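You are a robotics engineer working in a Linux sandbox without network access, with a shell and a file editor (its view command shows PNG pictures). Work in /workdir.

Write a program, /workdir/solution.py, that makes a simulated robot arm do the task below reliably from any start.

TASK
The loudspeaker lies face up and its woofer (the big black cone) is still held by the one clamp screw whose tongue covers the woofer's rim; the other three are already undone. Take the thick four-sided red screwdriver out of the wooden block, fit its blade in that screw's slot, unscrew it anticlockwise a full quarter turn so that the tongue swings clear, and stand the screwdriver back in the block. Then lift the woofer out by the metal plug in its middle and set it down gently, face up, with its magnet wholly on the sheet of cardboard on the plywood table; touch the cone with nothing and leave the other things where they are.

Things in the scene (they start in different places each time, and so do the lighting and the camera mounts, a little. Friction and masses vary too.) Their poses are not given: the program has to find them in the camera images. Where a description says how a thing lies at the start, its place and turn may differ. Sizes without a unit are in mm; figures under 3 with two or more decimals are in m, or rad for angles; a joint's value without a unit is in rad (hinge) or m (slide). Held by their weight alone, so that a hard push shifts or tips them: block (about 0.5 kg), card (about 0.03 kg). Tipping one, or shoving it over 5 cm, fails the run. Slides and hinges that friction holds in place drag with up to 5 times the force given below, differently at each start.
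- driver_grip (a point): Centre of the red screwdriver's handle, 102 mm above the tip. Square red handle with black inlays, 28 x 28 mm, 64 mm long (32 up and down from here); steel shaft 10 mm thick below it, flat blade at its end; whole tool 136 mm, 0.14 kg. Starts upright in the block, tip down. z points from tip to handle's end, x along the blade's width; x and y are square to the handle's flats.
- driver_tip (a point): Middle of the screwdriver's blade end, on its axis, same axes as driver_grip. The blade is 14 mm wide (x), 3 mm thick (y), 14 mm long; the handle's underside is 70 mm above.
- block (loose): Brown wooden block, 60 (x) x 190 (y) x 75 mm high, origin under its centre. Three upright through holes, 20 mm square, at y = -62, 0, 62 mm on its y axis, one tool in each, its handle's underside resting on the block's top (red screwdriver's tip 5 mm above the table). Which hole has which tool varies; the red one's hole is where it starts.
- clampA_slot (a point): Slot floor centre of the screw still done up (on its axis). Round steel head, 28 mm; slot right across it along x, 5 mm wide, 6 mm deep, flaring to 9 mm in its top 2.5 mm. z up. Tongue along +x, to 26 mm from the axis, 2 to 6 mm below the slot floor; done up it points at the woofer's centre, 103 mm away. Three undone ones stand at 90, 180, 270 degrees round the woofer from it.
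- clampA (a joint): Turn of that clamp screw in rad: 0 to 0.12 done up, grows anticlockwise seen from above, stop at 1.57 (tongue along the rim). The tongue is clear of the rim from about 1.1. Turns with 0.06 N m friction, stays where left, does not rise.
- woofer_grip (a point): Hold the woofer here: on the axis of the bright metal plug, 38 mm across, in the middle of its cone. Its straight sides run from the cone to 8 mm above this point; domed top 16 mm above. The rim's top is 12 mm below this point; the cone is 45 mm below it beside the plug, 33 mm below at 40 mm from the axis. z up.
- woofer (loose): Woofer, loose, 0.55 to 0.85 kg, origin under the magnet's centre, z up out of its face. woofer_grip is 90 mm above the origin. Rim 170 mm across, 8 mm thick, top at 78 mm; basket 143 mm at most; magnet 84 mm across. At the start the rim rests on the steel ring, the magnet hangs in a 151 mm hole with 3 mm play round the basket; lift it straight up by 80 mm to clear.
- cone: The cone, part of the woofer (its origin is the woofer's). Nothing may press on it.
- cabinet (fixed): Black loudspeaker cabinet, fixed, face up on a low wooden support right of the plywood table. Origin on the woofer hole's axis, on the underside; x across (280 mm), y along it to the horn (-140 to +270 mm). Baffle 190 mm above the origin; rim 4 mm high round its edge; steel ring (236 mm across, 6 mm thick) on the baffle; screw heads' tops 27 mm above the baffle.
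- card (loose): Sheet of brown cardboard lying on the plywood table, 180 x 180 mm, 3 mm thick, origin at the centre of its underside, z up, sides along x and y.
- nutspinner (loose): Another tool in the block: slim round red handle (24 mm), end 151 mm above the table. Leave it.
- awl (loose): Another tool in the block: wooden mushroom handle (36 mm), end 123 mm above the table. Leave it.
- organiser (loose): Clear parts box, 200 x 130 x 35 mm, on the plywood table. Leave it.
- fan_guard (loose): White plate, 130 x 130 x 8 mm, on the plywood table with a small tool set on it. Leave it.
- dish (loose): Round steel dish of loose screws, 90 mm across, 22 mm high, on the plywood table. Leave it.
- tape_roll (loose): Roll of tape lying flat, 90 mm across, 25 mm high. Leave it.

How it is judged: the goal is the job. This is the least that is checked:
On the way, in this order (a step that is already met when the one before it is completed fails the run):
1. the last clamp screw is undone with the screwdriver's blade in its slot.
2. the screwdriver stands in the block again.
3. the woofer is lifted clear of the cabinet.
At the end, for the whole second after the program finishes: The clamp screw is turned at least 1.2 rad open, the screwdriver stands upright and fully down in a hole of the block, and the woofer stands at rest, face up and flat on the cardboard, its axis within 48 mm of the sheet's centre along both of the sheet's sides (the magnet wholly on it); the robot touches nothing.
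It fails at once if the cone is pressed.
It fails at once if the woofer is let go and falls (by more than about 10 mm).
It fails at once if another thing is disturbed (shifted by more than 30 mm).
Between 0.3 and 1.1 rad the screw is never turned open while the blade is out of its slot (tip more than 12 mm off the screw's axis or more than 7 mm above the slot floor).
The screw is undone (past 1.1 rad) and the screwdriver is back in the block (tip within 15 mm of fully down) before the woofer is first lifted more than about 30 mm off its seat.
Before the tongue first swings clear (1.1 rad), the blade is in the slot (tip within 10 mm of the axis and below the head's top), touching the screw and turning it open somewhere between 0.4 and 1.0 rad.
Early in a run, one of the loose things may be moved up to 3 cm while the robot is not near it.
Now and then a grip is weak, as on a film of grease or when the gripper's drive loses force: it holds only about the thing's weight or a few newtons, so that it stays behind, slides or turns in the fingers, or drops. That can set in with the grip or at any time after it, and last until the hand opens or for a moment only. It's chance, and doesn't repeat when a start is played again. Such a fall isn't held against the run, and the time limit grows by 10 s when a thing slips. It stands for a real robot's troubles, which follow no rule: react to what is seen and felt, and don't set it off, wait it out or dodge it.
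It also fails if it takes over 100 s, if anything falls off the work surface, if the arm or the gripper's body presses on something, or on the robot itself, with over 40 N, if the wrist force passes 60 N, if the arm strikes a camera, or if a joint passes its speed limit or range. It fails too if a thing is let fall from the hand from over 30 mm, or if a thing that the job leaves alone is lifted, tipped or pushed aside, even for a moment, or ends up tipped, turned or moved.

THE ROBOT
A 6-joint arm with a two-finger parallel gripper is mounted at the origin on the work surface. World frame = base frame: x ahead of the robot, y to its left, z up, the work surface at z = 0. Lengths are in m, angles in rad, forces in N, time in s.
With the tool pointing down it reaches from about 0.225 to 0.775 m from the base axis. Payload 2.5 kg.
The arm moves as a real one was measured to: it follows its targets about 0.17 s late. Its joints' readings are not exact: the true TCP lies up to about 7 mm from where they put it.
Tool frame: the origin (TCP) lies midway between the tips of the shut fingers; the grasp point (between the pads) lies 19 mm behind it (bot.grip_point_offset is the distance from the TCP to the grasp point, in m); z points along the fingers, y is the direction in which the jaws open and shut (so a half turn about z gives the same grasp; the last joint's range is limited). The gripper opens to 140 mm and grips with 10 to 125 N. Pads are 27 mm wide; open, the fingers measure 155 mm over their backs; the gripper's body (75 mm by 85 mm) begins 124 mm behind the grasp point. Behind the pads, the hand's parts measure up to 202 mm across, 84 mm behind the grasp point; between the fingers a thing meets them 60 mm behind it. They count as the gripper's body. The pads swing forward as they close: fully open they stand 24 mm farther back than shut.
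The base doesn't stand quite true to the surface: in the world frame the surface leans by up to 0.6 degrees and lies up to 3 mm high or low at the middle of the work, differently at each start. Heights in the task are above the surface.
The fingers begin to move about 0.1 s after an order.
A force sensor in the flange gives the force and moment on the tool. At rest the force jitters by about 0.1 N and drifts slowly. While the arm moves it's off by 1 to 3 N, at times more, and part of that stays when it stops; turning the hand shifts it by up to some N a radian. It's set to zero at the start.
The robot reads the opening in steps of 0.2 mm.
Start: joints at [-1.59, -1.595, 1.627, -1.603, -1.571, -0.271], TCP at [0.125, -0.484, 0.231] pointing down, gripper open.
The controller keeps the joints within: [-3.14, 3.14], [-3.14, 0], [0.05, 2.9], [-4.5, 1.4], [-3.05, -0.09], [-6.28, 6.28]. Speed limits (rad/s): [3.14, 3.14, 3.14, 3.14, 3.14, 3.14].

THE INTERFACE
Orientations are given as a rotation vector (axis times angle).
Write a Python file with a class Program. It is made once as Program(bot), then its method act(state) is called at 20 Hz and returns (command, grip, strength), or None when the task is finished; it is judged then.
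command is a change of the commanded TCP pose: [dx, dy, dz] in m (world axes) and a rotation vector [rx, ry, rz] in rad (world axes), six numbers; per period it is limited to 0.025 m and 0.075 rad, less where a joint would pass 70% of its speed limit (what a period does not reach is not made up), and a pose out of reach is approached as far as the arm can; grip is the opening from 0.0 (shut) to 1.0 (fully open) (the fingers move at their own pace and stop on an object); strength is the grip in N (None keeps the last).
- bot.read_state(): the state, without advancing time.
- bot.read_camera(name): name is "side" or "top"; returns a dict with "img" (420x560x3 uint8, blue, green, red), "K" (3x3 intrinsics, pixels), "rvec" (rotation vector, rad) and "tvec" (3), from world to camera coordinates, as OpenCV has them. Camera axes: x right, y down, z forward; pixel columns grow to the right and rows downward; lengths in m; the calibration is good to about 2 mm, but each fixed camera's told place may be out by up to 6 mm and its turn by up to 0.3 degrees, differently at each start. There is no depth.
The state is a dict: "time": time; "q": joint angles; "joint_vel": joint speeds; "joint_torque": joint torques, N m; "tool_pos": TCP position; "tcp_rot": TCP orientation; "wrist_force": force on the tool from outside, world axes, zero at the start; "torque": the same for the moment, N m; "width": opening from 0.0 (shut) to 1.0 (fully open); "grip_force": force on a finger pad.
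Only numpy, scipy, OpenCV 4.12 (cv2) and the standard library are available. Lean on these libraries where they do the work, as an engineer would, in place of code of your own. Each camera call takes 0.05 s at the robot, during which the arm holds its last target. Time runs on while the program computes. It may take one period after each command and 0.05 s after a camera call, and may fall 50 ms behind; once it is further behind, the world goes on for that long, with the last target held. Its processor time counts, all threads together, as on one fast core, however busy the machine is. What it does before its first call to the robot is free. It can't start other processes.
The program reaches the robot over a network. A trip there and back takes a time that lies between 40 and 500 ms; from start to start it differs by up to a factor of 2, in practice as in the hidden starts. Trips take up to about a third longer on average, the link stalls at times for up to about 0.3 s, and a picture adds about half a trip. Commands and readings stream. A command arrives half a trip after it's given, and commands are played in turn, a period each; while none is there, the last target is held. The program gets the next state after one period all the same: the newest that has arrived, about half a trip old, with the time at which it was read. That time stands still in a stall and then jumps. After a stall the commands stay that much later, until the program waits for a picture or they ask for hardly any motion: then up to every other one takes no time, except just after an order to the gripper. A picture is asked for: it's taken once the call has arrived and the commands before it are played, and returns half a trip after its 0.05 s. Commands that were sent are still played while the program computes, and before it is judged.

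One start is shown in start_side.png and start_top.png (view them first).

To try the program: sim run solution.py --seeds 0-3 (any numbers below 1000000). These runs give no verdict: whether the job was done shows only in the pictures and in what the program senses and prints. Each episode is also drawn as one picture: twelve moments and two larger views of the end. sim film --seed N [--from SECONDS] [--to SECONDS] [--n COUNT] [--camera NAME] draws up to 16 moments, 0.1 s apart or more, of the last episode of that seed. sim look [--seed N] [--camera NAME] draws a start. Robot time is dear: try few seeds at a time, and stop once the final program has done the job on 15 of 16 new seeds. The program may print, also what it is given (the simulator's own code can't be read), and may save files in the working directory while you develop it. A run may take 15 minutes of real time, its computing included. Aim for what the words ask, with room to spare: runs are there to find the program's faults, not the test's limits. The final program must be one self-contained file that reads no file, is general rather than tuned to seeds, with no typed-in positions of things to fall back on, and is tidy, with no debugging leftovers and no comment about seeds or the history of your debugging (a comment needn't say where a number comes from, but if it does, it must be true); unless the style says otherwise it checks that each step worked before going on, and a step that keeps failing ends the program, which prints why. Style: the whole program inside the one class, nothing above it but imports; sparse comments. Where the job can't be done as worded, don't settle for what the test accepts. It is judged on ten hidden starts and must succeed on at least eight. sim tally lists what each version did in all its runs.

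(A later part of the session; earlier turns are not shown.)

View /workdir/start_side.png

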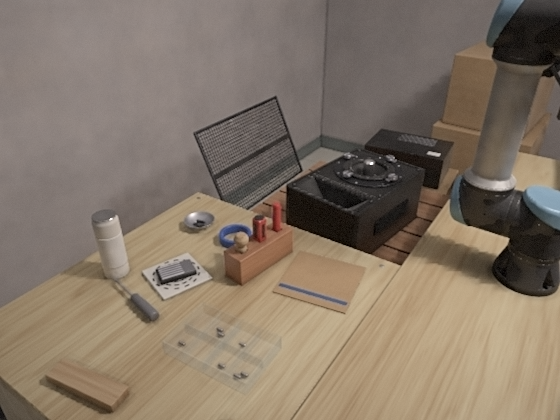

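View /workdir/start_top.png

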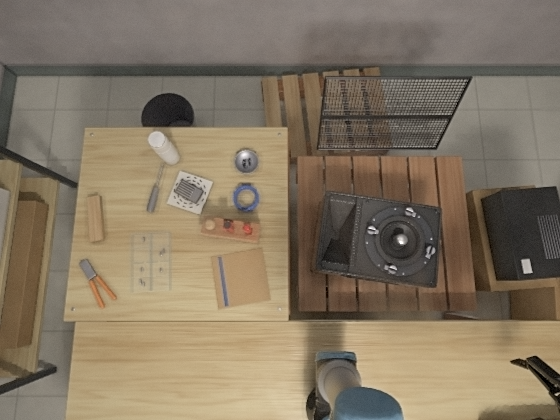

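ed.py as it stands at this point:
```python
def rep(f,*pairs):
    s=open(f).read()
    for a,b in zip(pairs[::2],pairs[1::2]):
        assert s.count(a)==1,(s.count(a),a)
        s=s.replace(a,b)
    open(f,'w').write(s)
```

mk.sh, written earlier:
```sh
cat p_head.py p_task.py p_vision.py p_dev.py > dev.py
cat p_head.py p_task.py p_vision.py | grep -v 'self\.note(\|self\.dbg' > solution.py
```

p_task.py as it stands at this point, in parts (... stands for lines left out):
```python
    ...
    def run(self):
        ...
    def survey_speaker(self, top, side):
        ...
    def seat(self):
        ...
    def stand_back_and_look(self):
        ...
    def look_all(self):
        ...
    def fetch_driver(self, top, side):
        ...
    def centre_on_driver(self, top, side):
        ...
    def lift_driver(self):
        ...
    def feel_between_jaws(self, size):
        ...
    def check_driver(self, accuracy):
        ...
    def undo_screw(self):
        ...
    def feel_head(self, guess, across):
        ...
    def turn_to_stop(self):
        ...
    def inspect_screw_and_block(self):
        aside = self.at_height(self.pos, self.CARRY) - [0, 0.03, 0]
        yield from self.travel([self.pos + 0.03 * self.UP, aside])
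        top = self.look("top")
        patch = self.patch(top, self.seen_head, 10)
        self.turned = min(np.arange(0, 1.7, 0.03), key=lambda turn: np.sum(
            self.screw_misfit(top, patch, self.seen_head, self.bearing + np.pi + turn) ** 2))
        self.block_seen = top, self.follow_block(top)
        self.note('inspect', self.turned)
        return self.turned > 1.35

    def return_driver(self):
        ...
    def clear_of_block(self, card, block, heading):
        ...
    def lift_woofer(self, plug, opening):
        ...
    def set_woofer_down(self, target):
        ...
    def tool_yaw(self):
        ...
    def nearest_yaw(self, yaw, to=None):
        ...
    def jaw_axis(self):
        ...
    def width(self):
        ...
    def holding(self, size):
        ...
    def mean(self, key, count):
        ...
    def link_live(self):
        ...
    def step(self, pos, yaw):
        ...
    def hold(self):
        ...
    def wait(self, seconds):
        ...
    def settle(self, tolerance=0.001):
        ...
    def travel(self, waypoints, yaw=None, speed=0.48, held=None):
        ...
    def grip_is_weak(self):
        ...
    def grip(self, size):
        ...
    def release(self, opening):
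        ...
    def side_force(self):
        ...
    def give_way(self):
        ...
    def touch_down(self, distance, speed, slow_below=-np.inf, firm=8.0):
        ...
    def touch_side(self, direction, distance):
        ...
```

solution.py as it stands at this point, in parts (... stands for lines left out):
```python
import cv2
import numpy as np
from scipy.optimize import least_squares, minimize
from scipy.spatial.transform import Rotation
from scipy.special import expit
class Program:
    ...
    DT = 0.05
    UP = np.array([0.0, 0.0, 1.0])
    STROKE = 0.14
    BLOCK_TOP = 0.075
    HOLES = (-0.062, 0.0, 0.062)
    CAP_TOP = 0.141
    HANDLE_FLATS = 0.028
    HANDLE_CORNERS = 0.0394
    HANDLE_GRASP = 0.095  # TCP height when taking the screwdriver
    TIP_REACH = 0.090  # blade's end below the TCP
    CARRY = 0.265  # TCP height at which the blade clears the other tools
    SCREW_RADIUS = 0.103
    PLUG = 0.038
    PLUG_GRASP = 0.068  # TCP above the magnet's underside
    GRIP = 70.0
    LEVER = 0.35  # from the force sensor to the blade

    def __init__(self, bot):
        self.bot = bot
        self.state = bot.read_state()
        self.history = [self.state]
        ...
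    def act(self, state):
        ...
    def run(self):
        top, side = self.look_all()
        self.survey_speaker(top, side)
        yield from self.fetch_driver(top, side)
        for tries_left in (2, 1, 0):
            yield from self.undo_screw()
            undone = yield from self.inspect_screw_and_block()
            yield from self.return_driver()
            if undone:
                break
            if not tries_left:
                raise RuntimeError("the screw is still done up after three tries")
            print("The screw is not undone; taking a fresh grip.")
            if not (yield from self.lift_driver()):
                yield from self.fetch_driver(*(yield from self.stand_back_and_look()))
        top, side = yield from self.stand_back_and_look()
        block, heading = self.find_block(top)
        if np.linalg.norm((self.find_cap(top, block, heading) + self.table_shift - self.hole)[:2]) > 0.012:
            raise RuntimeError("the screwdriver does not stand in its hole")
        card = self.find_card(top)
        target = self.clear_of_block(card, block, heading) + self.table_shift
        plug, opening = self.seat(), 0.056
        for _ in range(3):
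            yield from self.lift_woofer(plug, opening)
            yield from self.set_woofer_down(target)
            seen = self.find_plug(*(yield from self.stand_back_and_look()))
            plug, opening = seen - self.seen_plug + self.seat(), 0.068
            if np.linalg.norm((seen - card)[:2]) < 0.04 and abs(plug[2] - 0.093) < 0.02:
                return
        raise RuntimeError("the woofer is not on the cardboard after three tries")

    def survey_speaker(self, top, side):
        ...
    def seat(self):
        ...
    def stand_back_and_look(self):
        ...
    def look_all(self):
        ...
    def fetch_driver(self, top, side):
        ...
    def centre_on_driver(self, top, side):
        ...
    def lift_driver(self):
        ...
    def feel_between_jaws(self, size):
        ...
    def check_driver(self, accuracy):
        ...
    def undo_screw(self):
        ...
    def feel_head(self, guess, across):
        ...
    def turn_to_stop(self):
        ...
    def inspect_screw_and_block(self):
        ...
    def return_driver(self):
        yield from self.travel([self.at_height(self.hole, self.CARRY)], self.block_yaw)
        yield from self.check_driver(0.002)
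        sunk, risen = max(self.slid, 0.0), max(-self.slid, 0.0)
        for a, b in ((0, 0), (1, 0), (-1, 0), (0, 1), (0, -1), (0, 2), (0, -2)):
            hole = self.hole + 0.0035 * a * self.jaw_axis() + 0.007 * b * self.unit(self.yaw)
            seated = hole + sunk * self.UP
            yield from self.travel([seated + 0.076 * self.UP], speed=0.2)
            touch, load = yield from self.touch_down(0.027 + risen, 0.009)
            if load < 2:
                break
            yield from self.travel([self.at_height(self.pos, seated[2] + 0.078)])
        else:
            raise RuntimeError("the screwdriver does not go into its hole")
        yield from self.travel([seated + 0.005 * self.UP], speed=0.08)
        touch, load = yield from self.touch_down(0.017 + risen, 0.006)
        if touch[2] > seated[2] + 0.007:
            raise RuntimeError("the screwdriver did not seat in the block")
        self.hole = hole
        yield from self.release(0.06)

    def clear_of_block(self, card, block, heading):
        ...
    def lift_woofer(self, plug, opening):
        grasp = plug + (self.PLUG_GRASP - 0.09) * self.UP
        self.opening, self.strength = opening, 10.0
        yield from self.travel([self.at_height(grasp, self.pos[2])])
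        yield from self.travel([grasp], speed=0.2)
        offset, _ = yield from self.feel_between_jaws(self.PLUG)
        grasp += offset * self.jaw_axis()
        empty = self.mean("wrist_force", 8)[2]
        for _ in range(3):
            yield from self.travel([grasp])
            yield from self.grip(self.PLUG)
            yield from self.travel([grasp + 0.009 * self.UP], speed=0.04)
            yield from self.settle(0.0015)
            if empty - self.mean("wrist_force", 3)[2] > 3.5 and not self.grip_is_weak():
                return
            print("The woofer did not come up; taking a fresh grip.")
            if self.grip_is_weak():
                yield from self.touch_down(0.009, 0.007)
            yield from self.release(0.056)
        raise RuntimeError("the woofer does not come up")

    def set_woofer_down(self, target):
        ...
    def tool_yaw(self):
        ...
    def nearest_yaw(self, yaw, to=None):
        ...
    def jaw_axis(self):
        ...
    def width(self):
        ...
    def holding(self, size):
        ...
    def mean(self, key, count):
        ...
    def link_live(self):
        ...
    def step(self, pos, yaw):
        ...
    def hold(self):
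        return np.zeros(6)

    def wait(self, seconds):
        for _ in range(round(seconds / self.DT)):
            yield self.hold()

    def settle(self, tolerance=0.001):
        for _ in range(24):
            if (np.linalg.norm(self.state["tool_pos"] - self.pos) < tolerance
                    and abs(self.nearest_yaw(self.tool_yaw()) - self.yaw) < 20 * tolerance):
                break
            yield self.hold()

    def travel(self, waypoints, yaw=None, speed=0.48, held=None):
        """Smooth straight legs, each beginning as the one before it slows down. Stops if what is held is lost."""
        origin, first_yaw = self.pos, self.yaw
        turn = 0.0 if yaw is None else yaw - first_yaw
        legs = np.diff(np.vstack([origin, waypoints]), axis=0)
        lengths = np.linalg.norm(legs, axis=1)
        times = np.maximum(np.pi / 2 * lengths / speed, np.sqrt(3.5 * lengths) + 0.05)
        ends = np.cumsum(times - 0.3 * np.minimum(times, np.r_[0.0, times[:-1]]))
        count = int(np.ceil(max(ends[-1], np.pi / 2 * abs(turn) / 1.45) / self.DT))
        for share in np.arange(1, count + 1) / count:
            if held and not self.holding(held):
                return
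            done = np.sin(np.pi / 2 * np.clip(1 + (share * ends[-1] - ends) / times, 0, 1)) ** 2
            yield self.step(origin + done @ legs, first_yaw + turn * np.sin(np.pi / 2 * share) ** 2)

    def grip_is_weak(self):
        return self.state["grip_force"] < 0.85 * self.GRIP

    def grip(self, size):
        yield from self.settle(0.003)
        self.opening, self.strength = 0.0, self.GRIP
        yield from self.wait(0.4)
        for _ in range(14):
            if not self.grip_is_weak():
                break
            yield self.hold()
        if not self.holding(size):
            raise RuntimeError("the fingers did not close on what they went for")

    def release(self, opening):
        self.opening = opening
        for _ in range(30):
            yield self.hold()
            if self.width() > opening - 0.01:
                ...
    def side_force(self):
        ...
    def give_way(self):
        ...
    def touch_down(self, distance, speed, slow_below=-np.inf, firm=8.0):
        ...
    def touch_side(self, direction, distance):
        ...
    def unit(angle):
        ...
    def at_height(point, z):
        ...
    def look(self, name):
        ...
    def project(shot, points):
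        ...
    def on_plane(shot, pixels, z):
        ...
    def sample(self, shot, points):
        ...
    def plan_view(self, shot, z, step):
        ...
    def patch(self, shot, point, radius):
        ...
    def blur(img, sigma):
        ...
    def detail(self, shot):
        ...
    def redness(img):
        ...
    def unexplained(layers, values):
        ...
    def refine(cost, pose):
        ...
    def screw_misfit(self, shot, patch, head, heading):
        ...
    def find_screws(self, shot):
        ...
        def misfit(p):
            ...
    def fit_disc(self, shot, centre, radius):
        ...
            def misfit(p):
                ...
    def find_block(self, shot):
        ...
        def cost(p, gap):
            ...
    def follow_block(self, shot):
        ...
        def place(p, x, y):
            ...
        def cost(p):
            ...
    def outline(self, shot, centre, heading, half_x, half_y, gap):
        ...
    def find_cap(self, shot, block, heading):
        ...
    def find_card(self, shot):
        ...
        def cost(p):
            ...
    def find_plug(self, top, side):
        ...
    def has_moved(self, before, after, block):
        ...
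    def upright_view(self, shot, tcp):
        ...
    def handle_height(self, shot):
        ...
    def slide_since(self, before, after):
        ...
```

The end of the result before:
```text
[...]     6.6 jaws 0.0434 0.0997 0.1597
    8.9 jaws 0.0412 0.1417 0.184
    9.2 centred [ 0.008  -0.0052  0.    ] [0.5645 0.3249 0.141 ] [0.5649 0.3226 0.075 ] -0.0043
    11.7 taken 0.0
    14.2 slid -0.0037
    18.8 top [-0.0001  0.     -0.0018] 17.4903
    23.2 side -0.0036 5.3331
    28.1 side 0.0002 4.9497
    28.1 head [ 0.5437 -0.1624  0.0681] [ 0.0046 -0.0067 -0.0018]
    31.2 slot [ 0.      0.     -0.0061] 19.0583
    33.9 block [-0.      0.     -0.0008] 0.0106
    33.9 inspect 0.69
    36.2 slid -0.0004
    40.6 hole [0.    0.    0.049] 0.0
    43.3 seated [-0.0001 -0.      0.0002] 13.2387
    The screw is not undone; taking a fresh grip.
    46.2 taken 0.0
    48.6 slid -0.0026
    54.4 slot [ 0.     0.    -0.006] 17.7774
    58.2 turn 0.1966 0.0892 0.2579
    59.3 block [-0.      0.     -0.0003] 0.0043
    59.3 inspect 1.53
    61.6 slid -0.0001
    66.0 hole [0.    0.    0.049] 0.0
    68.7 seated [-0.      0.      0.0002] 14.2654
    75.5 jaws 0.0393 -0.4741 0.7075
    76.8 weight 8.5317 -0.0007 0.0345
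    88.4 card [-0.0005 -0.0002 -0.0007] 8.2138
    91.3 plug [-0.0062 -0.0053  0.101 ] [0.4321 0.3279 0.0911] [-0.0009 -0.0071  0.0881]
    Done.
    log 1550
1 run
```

```bash
cd /workdir; python3 - <<'E'
from ed import rep
s=open('p_task.py').read()
def between(a,b): return s[s.index(a):s.index(b)]
rep('p_task.py',between("    def settle","    def grip_is_weak"),'''    def settle(self, tolerance=0.001):
        for _ in range(24):
            miss = np.linalg.norm(self.state["tool_pos"] - self.pos)
            if miss < tolerance and abs(self.nearest_yaw(self.tool_yaw()) - self.yaw) < 20 * tolerance:
                return
            yield self.hold()
        if miss > 0.002 and np.linalg.norm(self.state["torque"]) < 1 and abs(self.state["joint_vel"]).max() < 0.01:
            # The arm is free and at rest, so the controller dropped some of the motion: make it up.
            goal, goal_yaw = self.pos, self.yaw
            self.pos, self.yaw = np.array(self.state["tool_pos"]), self.nearest_yaw(self.tool_yaw())
            yield from self.travel([goal], goal_yaw)
            yield from self.wait(0.5)

    def travel(self, waypoints, yaw=None, speed=0.48, held=None):
        """Smooth straight legs, each beginning as the last slows down. Stops if what is held is lost."""
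        turn = 0.0 if yaw is None else yaw - self.yaw
        legs = np.diff(np.vstack([self.pos, waypoints]), axis=0)
        lengths = np.linalg.norm(legs, axis=1)
        times = np.maximum(np.pi / 2 * lengths / speed, np.sqrt(3.5 * lengths) + 0.05)
        ends = np.cumsum(times - 0.3 * np.minimum(times, np.r_[0.0, times[:-1]]))
        count = int(np.ceil(max(ends[-1], np.pi / 2 * abs(turn) / 1.45) / self.DT))
        while True:
            shares = np.linspace(0, 1, count + 1)
            done = np.sin(np.pi / 2 * np.clip(1 + (shares[:, None] * ends[-1] - ends) / times, 0, 1)) ** 2
            path, yaws = self.pos + done @ legs, self.yaw + turn * np.sin(np.pi / 2 * shares) ** 2
            # The last joint must undo the base's swing as well as turn the tool.
            wrist = yaws - np.arctan2(path[:, 1], path[:, 0])
            if abs(np.diff(wrist)).max() < 1.8 * self.DT:
                break
            count += 1
        for pos, heading in zip(path[1:], yaws[1:]):
            if held and not self.holding(held):
                return
            yield self.step(pos, heading)

'''),
'seated + 0.005 * self.UP], speed=0.08','seated + 0.007 * self.UP], speed=0.08','0.017 + risen','0.019 + risen',
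"        self.note('inspect', self.turned)\n",'''        print(f"The screw is {self.turned:.2f} rad open.")\n''',
'''            if np.linalg.norm((seen - card)[:2]) < 0.04 and abs(plug[2] - 0.093) < 0.02:
''','''            off_centre = np.linalg.norm((seen - card)[:2])
            if off_centre < 0.04 and abs(plug[2] - card[2] - self.PLUG_HEIGHT) < 0.02:
                print(f"The woofer stands {1000 * off_centre:.0f} mm from the cardboard's centre.")
''','(self.PLUG_GRASP - 0.09)','(self.PLUG_GRASP - self.PLUG_HEIGHT)')
rep('p_head.py','''    PLUG = 0.038
''','''    PLUG = 0.038
    PLUG_HEIGHT = 0.090  # grip point above the magnet's underside
''')
E
sh mk.sh; cat solution.py; sim run solution.py --seeds 100-103
```

```text
import cv2
import numpy as np
from scipy.optimize import least_squares, minimize
from scipy.spatial.transform import Rotation
from scipy.special import expit


class Program:
    """The cameras find things to about a centimetre; touch does the rest."""

    DT = 0.05
    UP = np.array([0.0, 0.0, 1.0])
    STROKE = 0.14
    BLOCK_TOP = 0.075
    HOLES = (-0.062, 0.0, 0.062)
    CAP_TOP = 0.141
    HANDLE_FLATS = 0.028
    HANDLE_CORNERS = 0.0394
    HANDLE_GRASP = 0.095  # TCP height when taking the screwdriver
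    TIP_REACH = 0.090  # blade's end below the TCP
    CARRY = 0.265  # TCP height at which the blade clears the other tools
    SCREW_RADIUS = 0.103
    PLUG = 0.038
    PLUG_GRASP = 0.068  # TCP above the magnet's underside
    GRIP = 70.0
    LEVER = 0.35  # from the force sensor to the blade

    def __init__(self, bot):
        self.bot = bot
        self.state = bot.read_state()
        self.history = [self.state]
        self.pos = np.array(self.state["tool_pos"], float)
        self.yaw = self.tool_yaw()
        self.opening, self.strength = self.STROKE, 20.0
        self.job = self.run()

    def act(self, state):
        self.state = state
        self.history = self.history[-9:] + [state]
        try:
            return next(self.job), self.opening / self.STROKE, self.strength
        except StopIteration:
            print("Done.")
        except RuntimeError as why:
            print("Giving up:", why)
        return None

    # ---- the job ----

    def run(self):
        top, side = self.look_all()
        self.survey_speaker(top, side)
        yield from self.fetch_driver(top, side)
        for tries_left in (2, 1, 0):
            yield from self.undo_screw()
            undone = yield from self.inspect_screw_and_block()
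            yield from self.return_driver()
            if undone:
                break
            if not tries_left:
                raise RuntimeError("the screw is still done up after three tries")
            print("The screw is not undone; taking a fresh grip.")
            if not (yield from self.lift_driver()):
                yield from self.fetch_driver(*(yield from self.stand_back_and_look()))
        top, side = yield from self.stand_back_and_look()
        block, heading = self.find_block(top)
        if np.linalg.norm((self.find_cap(top, block, heading) + self.table_shift - self.hole)[:2]) > 0.012:
            raise RuntimeError("the screwdriver does not stand in its hole")
        card = self.find_card(top)
        target = self.clear_of_block(card, block, heading) + self.table_shift
        plug, opening = self.seat(), 0.056
        for _ in range(3):
            yield from self.lift_woofer(plug, opening)
            yield from self.set_woofer_down(target)
            seen = self.find_plug(*(yield from self.stand_back_and_look()))
            plug, opening = seen - self.seen_plug + self.seat(), 0.068
            if np.linalg.norm((seen - card)[:2]) < 0.04 and abs(plug[2] - 0.093) < 0.02:
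                return
        raise RuntimeError("the woofer is not on the cardboard after three tries")

    def survey_speaker(self, top, side):
        centre, bearings, turns = self.find_screws(top)
        shut = turns.argmin()
        self.bearing, self.turned = bearings[shut], np.clip(turns[shut], 0.03, 0.09)
        self.seen_head = centre + self.SCREW_RADIUS * self.unit(self.bearing)
        self.seen_plug = self.find_plug(top, side)
        self.head, self.head_felt = self.seen_head, False
        self.side_eye = side["eye"]

    def seat(self):
        """The seated woofer's grip point."""
        return self.head - self.SCREW_RADIUS * self.unit(self.bearing) - 0.001 * self.UP

    def stand_back_and_look(self):
        over_speaker = self.at_height(self.seat(), 0.2) - [0, 0.04, 0]
        yield from self.travel([self.at_height(self.pos, max(self.pos[2], 0.2)), over_speaker], self.nearest_yaw(np.pi / 2))
        return self.look_all()

    def look_all(self):
        # Side first: it is the witness that nothing has moved since the top picture.
        side = self.look("side")
        return self.look("top"), side

    def fetch_driver(self, top, side):
        for _ in range(4):
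            if (yield from self.centre_on_driver(top, side)) and (yield from self.lift_driver()):
                return
            top, side = yield from self.stand_back_and_look()
        raise RuntimeError("could not take the screwdriver in four tries")

    def centre_on_driver(self, top, side):
        block, heading = self.find_block(top)
        cap = self.find_cap(top, block, heading)
        self.block_yaw = self.nearest_yaw(heading + np.pi / 2)
        self.opening, self.strength = 0.065, 10.0
        yield from self.travel([self.at_height(cap, 0.19)], self.block_yaw + np.pi / 4)
        if self.has_moved(side, self.look("side"), block):
            print("The block has moved; looking again.")
            return False
        yield from self.travel([self.at_height(cap, 0.112)], speed=0.2)
        diagonal = self.jaw_axis()
        found, left = yield from self.feel_between_jaws(self.HANDLE_CORNERS)
        centre, nudged = self.pos + left * diagonal, (left - found) * diagonal
        self.opening = 0.054
        yield from self.travel([self.at_height(centre, self.HANDLE_GRASP)], self.block_yaw)
        found, _ = yield from self.feel_between_jaws(self.HANDLE_FLATS)
        jaws, free = self.jaw_axis(), np.cross(self.UP, diagonal)
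        centre = self.pos + free * found / (free @ jaws)
        self.table_shift = self.at_height(centre - nudged - cap, 0.0)
        yield from self.travel([centre - (nudged @ jaws) * jaws])
        self.hole_in_block = min(self.HOLES, key=lambda y: abs((cap - block) @ self.unit(heading + np.pi / 2) - y))
        self.block_seen = top, np.r_[block[:2], heading]
        return True

    def lift_driver(self):
        for _ in range(4):
            self.hole = self.at_height(self.pos, self.HANDLE_GRASP)
            yield from self.travel([self.hole])
            yield from self.grip(self.HANDLE_FLATS)
            before = self.look("side")
            yield self.hold()
            if self.grip_is_weak():
                print("The grip on the screwdriver is weak; gripping again.")
                yield from self.release(0.05)
                continue
            yield from self.travel([self.at_height(self.pos, self.CARRY)], speed=0.25)
            yield from self.settle()
            if not self.holding(self.HANDLE_FLATS):
                print("The screwdriver stayed behind.")
                yield from self.release(0.06)
                return False
            after = self.look("side")
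            self.slid = self.slide_since(before, after)
            self.handle_level = self.handle_height(after) + self.slid
            if self.slid < 0.005 and not self.grip_is_weak():
                return True
            print("The screwdriver is slipping; putting it back for a fresh grip.")
            yield from self.return_driver()
        raise RuntimeError("the screwdriver keeps slipping")

    def feel_between_jaws(self, size):
        """Shut slowly until one pad touches: how far off centre the thing was, and is after that nudge."""
        yield from self.settle(0.0005)
        zero = self.mean("torque", 3)
        for _ in range(70):
            push = np.cross(self.UP, self.state["torque"] - zero) @ self.jaw_axis()
            pad = self.state["grip_force"]
            if (abs(push) > 0.03 and pad > 0.02) or pad > 2 or self.width() < size:
                break
            self.opening = max(self.opening - 0.0008 * self.link_live(), size - 0.002)
            yield self.hold()
        gaps = np.maximum(np.array([self.width(), self.opening]) - size, 0.0)
        self.opening = self.width() + 0.002
        return np.sign(push) * gaps / 2

    def check_driver(self, accuracy):
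        """See whether the screwdriver has slid in the fingers."""
        yield from self.settle(0.003)
        if not self.holding(self.HANDLE_FLATS):
            raise RuntimeError("the screwdriver fell from the hand")
        slid = self.handle_level - self.handle_height(self.look("side"))
        if abs(slid - self.slid) > accuracy:
            print(f"The screwdriver has slid {1000 * slid:.0f} mm in the fingers.")
            self.slid = slid

    def undo_screw(self):
        if not self.head_felt:
            self.head = self.seen_head + 0.6 * self.table_shift  # the errors at the block partly carry over
        # The blade's width lies along the jaw axis, so at this yaw it lies across the slot.
        across = self.nearest_yaw(self.bearing + self.turned, self.yaw + 0.4)
        along = across - np.pi / 2
        yaw = along if self.head_felt else across
        facing = self.nearest_yaw(np.arctan2(*(self.side_eye - self.head)[1::-1]), yaw)
        yield from self.travel([self.at_height(self.head, self.CARRY), self.head + (self.TIP_REACH + 0.06) * self.UP],
                               np.clip(yaw, facing - 0.6, facing + 0.6))
        yield from self.check_driver(0.009)
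        if self.grip_is_weak():
            print("The grip on the screwdriver has weakened.")
            return
        reach = (self.TIP_REACH + self.slid) * self.UP
        yield from self.travel([self.head + reach + (0.016 + max(-self.slid, 0)) * self.UP], yaw, speed=0.12)
        if not self.head_felt:
            centre = yield from self.feel_head(self.head + reach, across)
            if centre is None:
                print("No firm touch on the screw's head.")
                return
            self.head, self.head_felt = centre - reach, True
            above = centre + 0.005 * self.UP
            yield from self.travel([self.at_height(self.pos, above[2]), above, above - 0.003 * self.UP])
        centre = self.head + reach
        for nudge in (0.0, 0.003, -0.003):
            if nudge:
                yield from self.travel([self.at_height(self.pos, centre[2] + 0.004),
                                        centre + nudge * self.unit(along) + 0.003 * self.UP])
            touch, load = yield from self.touch_down(self.pos[2] - centre[2] + 0.012, 0.006)
            if load > 2 and centre[2] - touch[2] > 0.0035:
                yield from self.turn_to_stop()
                return
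        print("The blade did not go into the slot.")
        self.head_felt = False

    def feel_head(self, guess, across):
        """Touch the screw head's top and two sides: the TCP position that puts the blade on its centre."""
        touch, load = yield from self.touch_down(self.pos[2] - guess[2] + 0.018, 0.007)
        if load < 8 or self.grip_is_weak():
            return None
        centre = self.at_height(guess, touch[2])
        outward = self.unit(self.bearing + self.turned)
        for normal, yaw in ((outward, across), (np.cross(self.UP, outward), across - np.pi / 2)):
            start = centre + 0.03 * normal
            yield from self.travel([self.at_height(self.pos, centre[2] + 0.007), start + 0.007 * self.UP], yaw)
            yield from self.travel([start - 0.0045 * self.UP])
            touch, load = yield from self.touch_side(-normal, 0.03)
            if load < 1.2 or self.grip_is_weak():
                return None
            centre += normal * ((touch - centre) @ normal - 0.0155)  # head's radius and half the blade
        return centre

    def turn_to_stop(self):
        end = self.yaw + np.pi / 2 - self.turned + 0.17  # the blade has play in the slot
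        drags = []
        while self.yaw < end + 0.35 and abs(self.width() - self.HANDLE_FLATS) < 0.003:
            drag = self.free_torque[2] - self.state["torque"][2]
            if end - self.yaw > 0.15:
                drags.append(drag)
            elif drag > np.median(drags[-20:]) + 0.15:
                break
            if drag > 1.2:
                break
            rate = np.clip(2.0 * (end - self.yaw), 0.15, min(0.65, 0.1 * len(drags) + 0.15))
            yield self.step(self.pos + self.give_way(), self.yaw + rate * self.DT * self.link_live())
        yield from self.travel([self.pos], self.yaw - 0.14)

    def inspect_screw_and_block(self):
        aside = self.at_height(self.pos, self.CARRY) - [0, 0.03, 0]
        yield from self.travel([self.pos + 0.03 * self.UP, aside])
        top = self.look("top")
        patch = self.patch(top, self.seen_head, 10)
        self.turned = min(np.arange(0, 1.7, 0.03), key=lambda turn: np.sum(
            self.screw_misfit(top, patch, self.seen_head, self.bearing + np.pi + turn) ** 2))
        self.block_seen = top, self.follow_block(top)
        return self.turned > 1.35

    def return_driver(self):
        yield from self.travel([self.at_height(self.hole, self.CARRY)], self.block_yaw)
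        yield from self.check_driver(0.002)
        sunk, risen = max(self.slid, 0.0), max(-self.slid, 0.0)
        for a, b in ((0, 0), (1, 0), (-1, 0), (0, 1), (0, -1), (0, 2), (0, -2)):
            hole = self.hole + 0.0035 * a * self.jaw_axis() + 0.007 * b * self.unit(self.yaw)
            seated = hole + sunk * self.UP
            yield from self.travel([seated + 0.076 * self.UP], speed=0.2)
            touch, load = yield from self.touch_down(0.027 + risen, 0.009)
            if load < 2:
                break
            yield from self.travel([self.at_height(self.pos, seated[2] + 0.078)])
        else:
            raise RuntimeError("the screwdriver does not go into its hole")
        yield from self.travel([seated + 0.005 * self.UP], speed=0.08)
        touch, load = yield from self.touch_down(0.017 + risen, 0.006)
        if touch[2] > seated[2] + 0.007:
            raise RuntimeError("the screwdriver did not seat in the block")
        self.hole = hole
        yield from self.release(0.06)

    def clear_of_block(self, card, block, heading):
        """The card's centre, or a little off it if the woofer's rim would come close to the block."""
        gap = (block - card) @ self.unit(heading)
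        return card - np.sign(gap) * np.clip(0.14 - abs(gap), 0, 0.022) * self.unit(heading)

    def lift_woofer(self, plug, opening):
        grasp = plug + (self.PLUG_GRASP - 0.09) * self.UP
        self.opening, self.strength = opening, 10.0
        yield from self.travel([self.at_height(grasp, self.pos[2])])
        yield from self.travel([grasp], speed=0.2)
        offset, _ = yield from self.feel_between_jaws(self.PLUG)
        grasp += offset * self.jaw_axis()
        empty = self.mean("wrist_force", 8)[2]
        for _ in range(3):
            yield from self.travel([grasp])
            yield from self.grip(self.PLUG)
            yield from self.travel([grasp + 0.009 * self.UP], speed=0.04)
            yield from self.settle(0.0015)
            if empty - self.mean("wrist_force", 3)[2] > 3.5 and not self.grip_is_weak():
                return
            print("The woofer did not come up; taking a fresh grip.")
< truncated lines 306-455 >
...elf.side_force() @ direction)
            yield self.hold()
        return touch, load

    # ---- geometry ----

    @staticmethod
    def unit(angle):
        return np.array([np.cos(angle), np.sin(angle), 0.0])

    @staticmethod
    def at_height(point, z):
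        return np.array([point[0], point[1], z])

    def look(self, name):
        shot = self.bot.read_camera(name)
        turn = cv2.Rodrigues(np.asarray(shot["rvec"], float))[0]
        return {"img": shot["img"].astype(np.float32), "eye": -turn.T @ shot["tvec"],
                "P": shot["K"] @ np.c_[turn, shot["tvec"]]}

    @staticmethod
    def project(shot, points):
        h = np.asarray(points) @ shot["P"][:, :3].T + shot["P"][:, 3]
        return h[..., :2] / h[..., 2:]

    @staticmethod
    def on_plane(shot, pixels, z):
        pixels = np.asarray(pixels, float)
        rays = np.concatenate([pixels, np.ones_like(pixels[..., :1])], -1) @ np.linalg.inv(shot["P"][:, :3]).T
        return shot["eye"] + rays * (z - shot["eye"][2]) / rays[..., 2:]

    def sample(self, shot, points):
        uv = self.project(shot, points).astype(np.float32)
        return cv2.remap(shot["img"], uv, None, cv2.INTER_LINEAR, borderMode=cv2.BORDER_REPLICATE)

    def plan_view(self, shot, z, step):
        """The arm's reach, resampled on the plane at height z."""
        x, y = np.mgrid[0.2:0.8:step, -0.6:0.6:step]
        points = np.dstack([x, y, np.full_like(x, z)])
        return points, self.sample(shot, points)

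    def patch(self, shot, point, radius):
        """Pixels within radius of a world point, and their colours."""
        offsets = np.mgrid[-radius:radius + 1, -radius:radius + 1].reshape(2, -1).T
        uv = np.rint(self.project(shot, point)).astype(int) + offsets[np.hypot(*offsets.T) <= radius + 0.3]
        uv = np.clip(uv, 0, np.array(shot["img"].shape[1::-1]) - 1)
        return uv, shot["img"][uv[:, 1], uv[:, 0]]

    @staticmethod
    def blur(img, sigma):
        return cv2.GaussianBlur(img.astype(np.float32), (0, 0), sigma)

    def detail(self, shot):
        """The picture without its overall lighting."""
        log = np.log(shot["img"] + 20)
        return dict(shot, img=self.blur(log, 1.0) - self.blur(log, 3.0))

    @staticmethod
    def redness(img):
        blue, green, red = np.moveaxis(img, -1, 0)
        return (red - 2 * green + np.minimum(blue, green)) / (red + 20)

    @staticmethod
    def unexplained(layers, values):
        """What is left of the pixels after giving each model layer its best shade."""
        layers = np.column_stack(layers)
        gram = layers.T @ layers + 1e-4 * np.eye(layers.shape[1])
        return (values - layers @ np.linalg.solve(gram, layers.T @ values)).ravel()

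    @staticmethod
    def refine(cost, pose):
        simplex = pose + np.vstack([np.zeros(3), np.diag([0.003, 0.003, 0.03])])
        return minimize(cost, pose, method="Nelder-Mead", options={"initial_simplex": simplex, "xatol": 3e-4, "fatol": 1}).x

    # ---- finding things ----

    def screw_misfit(self, shot, patch, head, heading):
        uv, colours = patch
        along, across = self.unit(heading), self.unit(heading + np.pi / 2)
        top = self.on_plane(shot, uv, head[2]) - head
        low = self.on_plane(shot, uv, head[2] - 0.008) - head
        soft = 0.0008
        disc = expit((0.014 - np.hypot(top[:, 0], top[:, 1])) / soft)
        left, right = expit((top @ across - 0.003) / soft), expit((-top @ across - 0.003) / soft)
        tongue = expit((0.008 - abs(low @ across)) / soft) * expit((0.013 - abs(low @ along - 0.013)) / soft)
        layers = [np.ones(len(uv)), disc * (left + right), tongue * (1 - disc)]
        grey = colours.mean(1)
        return self.unexplained(layers, np.minimum(grey, np.percentile(grey, 95)))

    def find_screws(self, shot):
        """Centre of the four screw heads' tops, their bearings from it, and how far each is open."""
        step = 0.004
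        points, view = self.plan_view(shot, 0.0, step)
        steel = 2 * view.min(2) - view.max(2)
        spots = self.blur(steel, 2.5) - self.blur(view.max(2), 7)
        best = (-np.inf,)
        for scale in (0.96, 1.0, 1.04, 1.08, 1.12):
            for bearing in np.arange(0, np.pi / 2, 0.07):
                score = spots
                for k in range(4):
                    shift = self.unit(bearing + k * np.pi / 2)[:2] * self.SCREW_RADIUS * scale / step
                    score = np.minimum(score, np.roll(spots, np.rint(shift).astype(int), (0, 1)))
                if score.max() > best[0]:
                    best = score.max(), points.reshape(-1, 3)[score.argmax()], bearing, scale
        contrast, centre, bearing, scale = best
        centre = self.on_plane(shot, self.project(shot, centre), shot["eye"][2] * (1 - 1 / scale))
        quarters = np.arange(4) * np.pi / 2
        patches = [self.patch(shot, centre + self.SCREW_RADIUS * self.unit(bearing + q), 10) for q in quarters]

        def misfit(p):
            return np.concatenate([
                self.screw_misfit(shot, patch, p[:3] + self.SCREW_RADIUS * self.unit(p[3] + q), p[3] + q + np.pi + turn)
                for patch, q, turn in zip(patches, quarters, p[4:])])

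        pose, scales = np.r_[centre, bearing], [0.001, 0.001, 0.005, 0.01]
        choices = 1.5 - 1.44 * np.eye(4)
        for _ in range(2):
            turns = min(choices, key=lambda choice: np.sum(misfit(np.r_[pose, choice]) ** 2))
            pose = least_squares(lambda p: misfit(np.r_[p, turns]), pose, x_scale=scales, ftol=1e-3).x
        fit = least_squares(misfit, np.r_[pose, turns], x_scale=scales + [0.1] * 4, ftol=1e-4,
                            bounds=(np.r_[pose - 0.05, turns - 0.4], np.r_[pose + 0.05, turns + 0.4]))
        if contrast < 4 or abs(fit.x[4:] - turns).max() > 0.35:
            raise RuntimeError("cannot make out the clamp screws")
        return fit.x[:3], fit.x[3] + quarters, fit.x[4:]

    def fit_disc(self, shot, centre, radius):
        """Centre of a level disc that differs in colour from what is round it."""
        for _ in range(2):
            uv, colours = self.patch(shot, centre, int(radius / 0.003) + 2)
            points = self.on_plane(shot, uv, centre[2])

            def misfit(p):
                disc = expit((radius - np.hypot(*(points[:, :2] - p).T)) / 0.001)
                return self.unexplained([np.ones(len(uv)), disc], colours[:, 2] - colours[:, 0] / 2)

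            centre = np.r_[least_squares(misfit, centre[:2], x_scale=0.001, ftol=1e-4).x, centre[2]]
        return centre

    def find_block(self, shot):
        """Centre of the block's top and the heading of its x axis."""
        points, view = self.plan_view(shot, 0.13, 0.003)
        red = self.blur(self.redness(view), 3) * (points[..., 1] > self.seat()[1] + 0.25)
        spinner = points.reshape(-1, 3)[red.argmax()]
        guesses = [np.r_[(spinner + hole * self.unit(heading + np.pi / 2))[:2], heading]
                   for hole in self.HOLES for heading in np.arange(-np.pi / 2, np.pi / 2, 0.06)]

        def cost(p, gap):
            inside, outside = self.outline(shot, np.r_[p[:2], self.BLOCK_TOP], p[2], 0.03, 0.095, gap)
            tint = lambda c: (c[..., 2] - c[..., 1]) / (c[..., 2] + 10)
            return -np.tanh((tint(inside) - tint(outside)) / 0.15).mean()

        pose = min(guesses, key=lambda p: cost(p, 0.008))
        for gap in (0.006, 0.003):
            pose = self.refine(lambda p: cost(p, gap), pose)
        return self.at_height(pose, self.BLOCK_TOP), pose[2]

    def follow_block(self, shot):
        """Carry the hole's place along with whatever way the block has moved since it was last seen."""
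        before, old = self.block_seen
        x, y = np.mgrid[-0.036:0.037:0.003, -0.102:0.103:0.003]
        keep = abs(y - self.hole_in_block) > 0.03

        def place(p, x, y):
            return self.at_height(p, 0.09) + x * self.unit(p[2]) + y * self.unit(p[2] + np.pi / 2)

        x, y = x[keep][None, :, None], y[keep][None, :, None]
        before, shot = self.detail(before), self.detail(shot)
        pattern = self.sample(before, place(old, x, y))

        def cost(p):
            return abs(self.sample(shot, place(p, x, y)) - pattern).mean()

        block, heading = self.find_block(shot)
        new = min((self.refine(cost, guess) for guess in (old, np.r_[block[:2], heading])), key=cost)
        self.hole = self.hole + place(new, 0, self.hole_in_block) - place(old, 0, self.hole_in_block)
        self.block_yaw += new[2] - old[2]
        return new

    def outline(self, shot, centre, heading, half_x, half_y, gap):
        """Colours just inside and just outside the four sides of a level rectangle."""
        x, y = self.unit(heading), self.unit(heading + np.pi / 2)
        run = np.linspace(-0.85, 0.85, 20)[:, None]
        sides = centre + np.array([half_x * x + run * half_y * y, -half_x * x + run * half_y * y,
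                                   half_y * y + run * half_x * x, -half_y * y + run * half_x * x])
        normals = gap * np.array([x, -x, y, -y])[:, None]
        return self.sample(shot, sides - normals), self.sample(shot, sides + normals)

    def find_cap(self, shot, block, heading):
        """The dark cap on the end of the screwdriver's handle."""
        x, y = np.mgrid[-0.02:0.0201:0.002, -0.02:0.0201:0.002]
        best = (np.inf,)
        for hole in self.HOLES:
            points = block + hole * self.unit(heading + np.pi / 2) + np.dstack([x, y, 0 * x + self.CAP_TOP - self.BLOCK_TOP])
            view = self.sample(shot, points)
            warmth = self.blur(view[..., 2] - view[..., 0], 2.5)[5:-5, 5:-5]
            if warmth.min() < best[0]:
                best = warmth.min(), points[5:-5, 5:-5].reshape(-1, 3)[warmth.argmin()]
        if best[0] > 55:
            raise RuntimeError("cannot see the screwdriver in the block")
        return self.fit_disc(shot, best[1], 0.012)

    def find_card(self, shot):
        """Centre of the cardboard: the square whose side the blue strip runs along."""
        step = 0.003
        points, view = self.plan_view(shot, 0.003, step)
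        _, labels = cv2.connectedComponents((view[..., 0] > 0.92 * view[..., 2]).astype(np.uint8))
        guesses = []
        for label in np.nonzero(np.bincount(labels.ravel())[1:] > 80)[0] + 1:
            strip = points[labels == label]
            spread, axes = np.linalg.eigh(np.cov(strip[:, :2].T))
            width, length = np.sqrt(12 * spread)
            if width < 0.025 and 0.13 < length < 0.2:
                heading = np.arctan2(axes[1, 0], axes[0, 0])
                guesses += [np.r_[(strip.mean(0) + side * self.unit(heading))[:2], heading] for side in (-0.065, 0.065)]
        if not guesses:
            raise RuntimeError("cannot see the cardboard")

        def cost(p):
            inside, outside = self.outline(shot, np.r_[p[:2], 0.003], p[2], 0.09, 0.09, 0.005)
            return -np.tanh((outside[..., 1] / (inside[..., 1] + 1) - 1) / 0.2).mean()

        return self.at_height(self.refine(cost, min(guesses, key=cost)), 0.003)

    def find_plug(self, top, side):
        """The bright dome in the middle of a dark disc, wherever the woofer is."""
        step, z = 0.004, 0.08
        points, view = self.plan_view(top, z, step)
        radius = np.hypot(*np.mgrid[-19:20, -19:20]) * step
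        cone = ((radius > 0.028) & (radius < 0.072)).astype(np.float32)
        score = self.blur(view.min(2), 2.5) - 1.5 * cv2.filter2D(view.max(2), -1, cone / cone.sum())
        pixel = self.project(top, self.fit_disc(top, points.reshape(-1, 3)[score.argmax()], 0.018))
        ray = np.array([[self.on_plane(top, pixel, height) for height in np.arange(0.0, 0.18, 0.001)]])
        grey = side["img"].min(2)
        spots = dict(side, img=self.blur(grey, 2.0) - self.blur(grey, 6.0))
        return ray[0, self.sample(spots, ray).argmax()]

    def has_moved(self, before, after, block):
        u, v = np.rint(self.project(before, block)).astype(int)
        old = self.redness(before["img"][v - 16:v + 28, u - 30:u + 30])
        new = self.redness(after["img"][v - 32:v + 44, u - 46:u + 46])
        match = cv2.minMaxLoc(cv2.matchTemplate(new, old, cv2.TM_CCOEFF_NORMED))
        return match[3] != (16, 16)

    def upright_view(self, shot, tcp):
        """The picture on an upright plane through the TCP that faces the camera, 1 mm a pixel."""
        level = np.cross(self.UP, shot["eye"] - tcp)
        rise, run = np.mgrid[-0.06:0.09:0.001, -0.035:0.035:0.001]
        return rise[:, 0], self.sample(shot, tcp + rise[..., None] * self.UP + run[..., None] * level / np.linalg.norm(level))

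    def handle_height(self, shot):
        rise, view = self.upright_view(shot, self.pos)
        red = cv2.blur(view[..., 2] - 2 * view[..., 1] + view[..., 0], (17, 3))
        profile = red[:, cv2.blur(red, (1, 64))[:, 15:-15].max(0).argmax() + 15]
        level = np.percentile(profile, 75)
        if level < 8:
            raise RuntimeError("cannot see the screwdriver in the hand")
        weights = np.clip(profile / level, 0.35, 0.65) - 0.35
        return np.average(rise, weights=weights)

    def slide_since(self, before, after):
        """How far the handle slid down between gripping it and having lifted it."""
        _, old = self.upright_view(before, self.at_height(self.pos, self.HANDLE_GRASP))
        _, new = self.upright_view(after, self.pos)
        red = self.blur(self.redness(new), 2)
        handle = cv2.dilate((red > 0.6 * red.max()).astype(np.uint8), np.ones((7, 3), np.uint8)) > 0
        slides = np.arange(40)
        costs = [abs(np.roll(old, -slide, 0) - new)[handle].sum() for slide in slides]
        return 0.001 * slides[np.argmin(costs)]
seed 100: ran (71.46 s)
  peaks (forces smoothed over 0.04 s; joint_speed as a share of its limit): {'wrist_N': 23.47, 'joint_speed': 0.63}
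  printed:
    Done.
seed 101: ran (73.98 s, 0.1 s of it while the program computed)
  peaks (forces smoothed over 0.04 s; joint_speed as a share of its limit): {'wrist_N': 16.41, 'joint_speed': 0.5}
  printed:
    The grip on the screwdriver is weak; gripping again.
    The grip on the screwdriver is weak; gripping again.
    Done.
seed 102: ran (75.43 s, 0.21 s of it while the program computed)
  peaks (forces smoothed over 0.04 s; joint_speed as a share of its limit): {'wrist_N': 16.57, 'joint_speed': 0.64}
  printed:
    The grip on the screwdriver is weak; gripping again.
    Done.
seed 103: ran (70.59 s, 0.17 s of it while the program computed)
  peaks (forces smoothed over 0.04 s; joint_speed as a share of its limit): {'wrist_N': 11.37, 'joint_speed': 0.43}
  printed:
    Done.
seed 100 drawn, picture: /workdir/pics/film_34_100.png
seed 101 drawn, picture: /workdir/pics/film_34_101.png
seed 102 drawn, picture: /workdir/pics/film_34_102.png
seed 103 drawn, picture: /workdir/pics/film_34_103.png
4 run
  File "<stdin>", line 46
    ''','(self.PLUG_GRASP - 0.09)','(self.PLUG_GRASP - self.PLUG_HEIGHT)')
                                                                         ^
SyntaxError: unmatched ')'
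```

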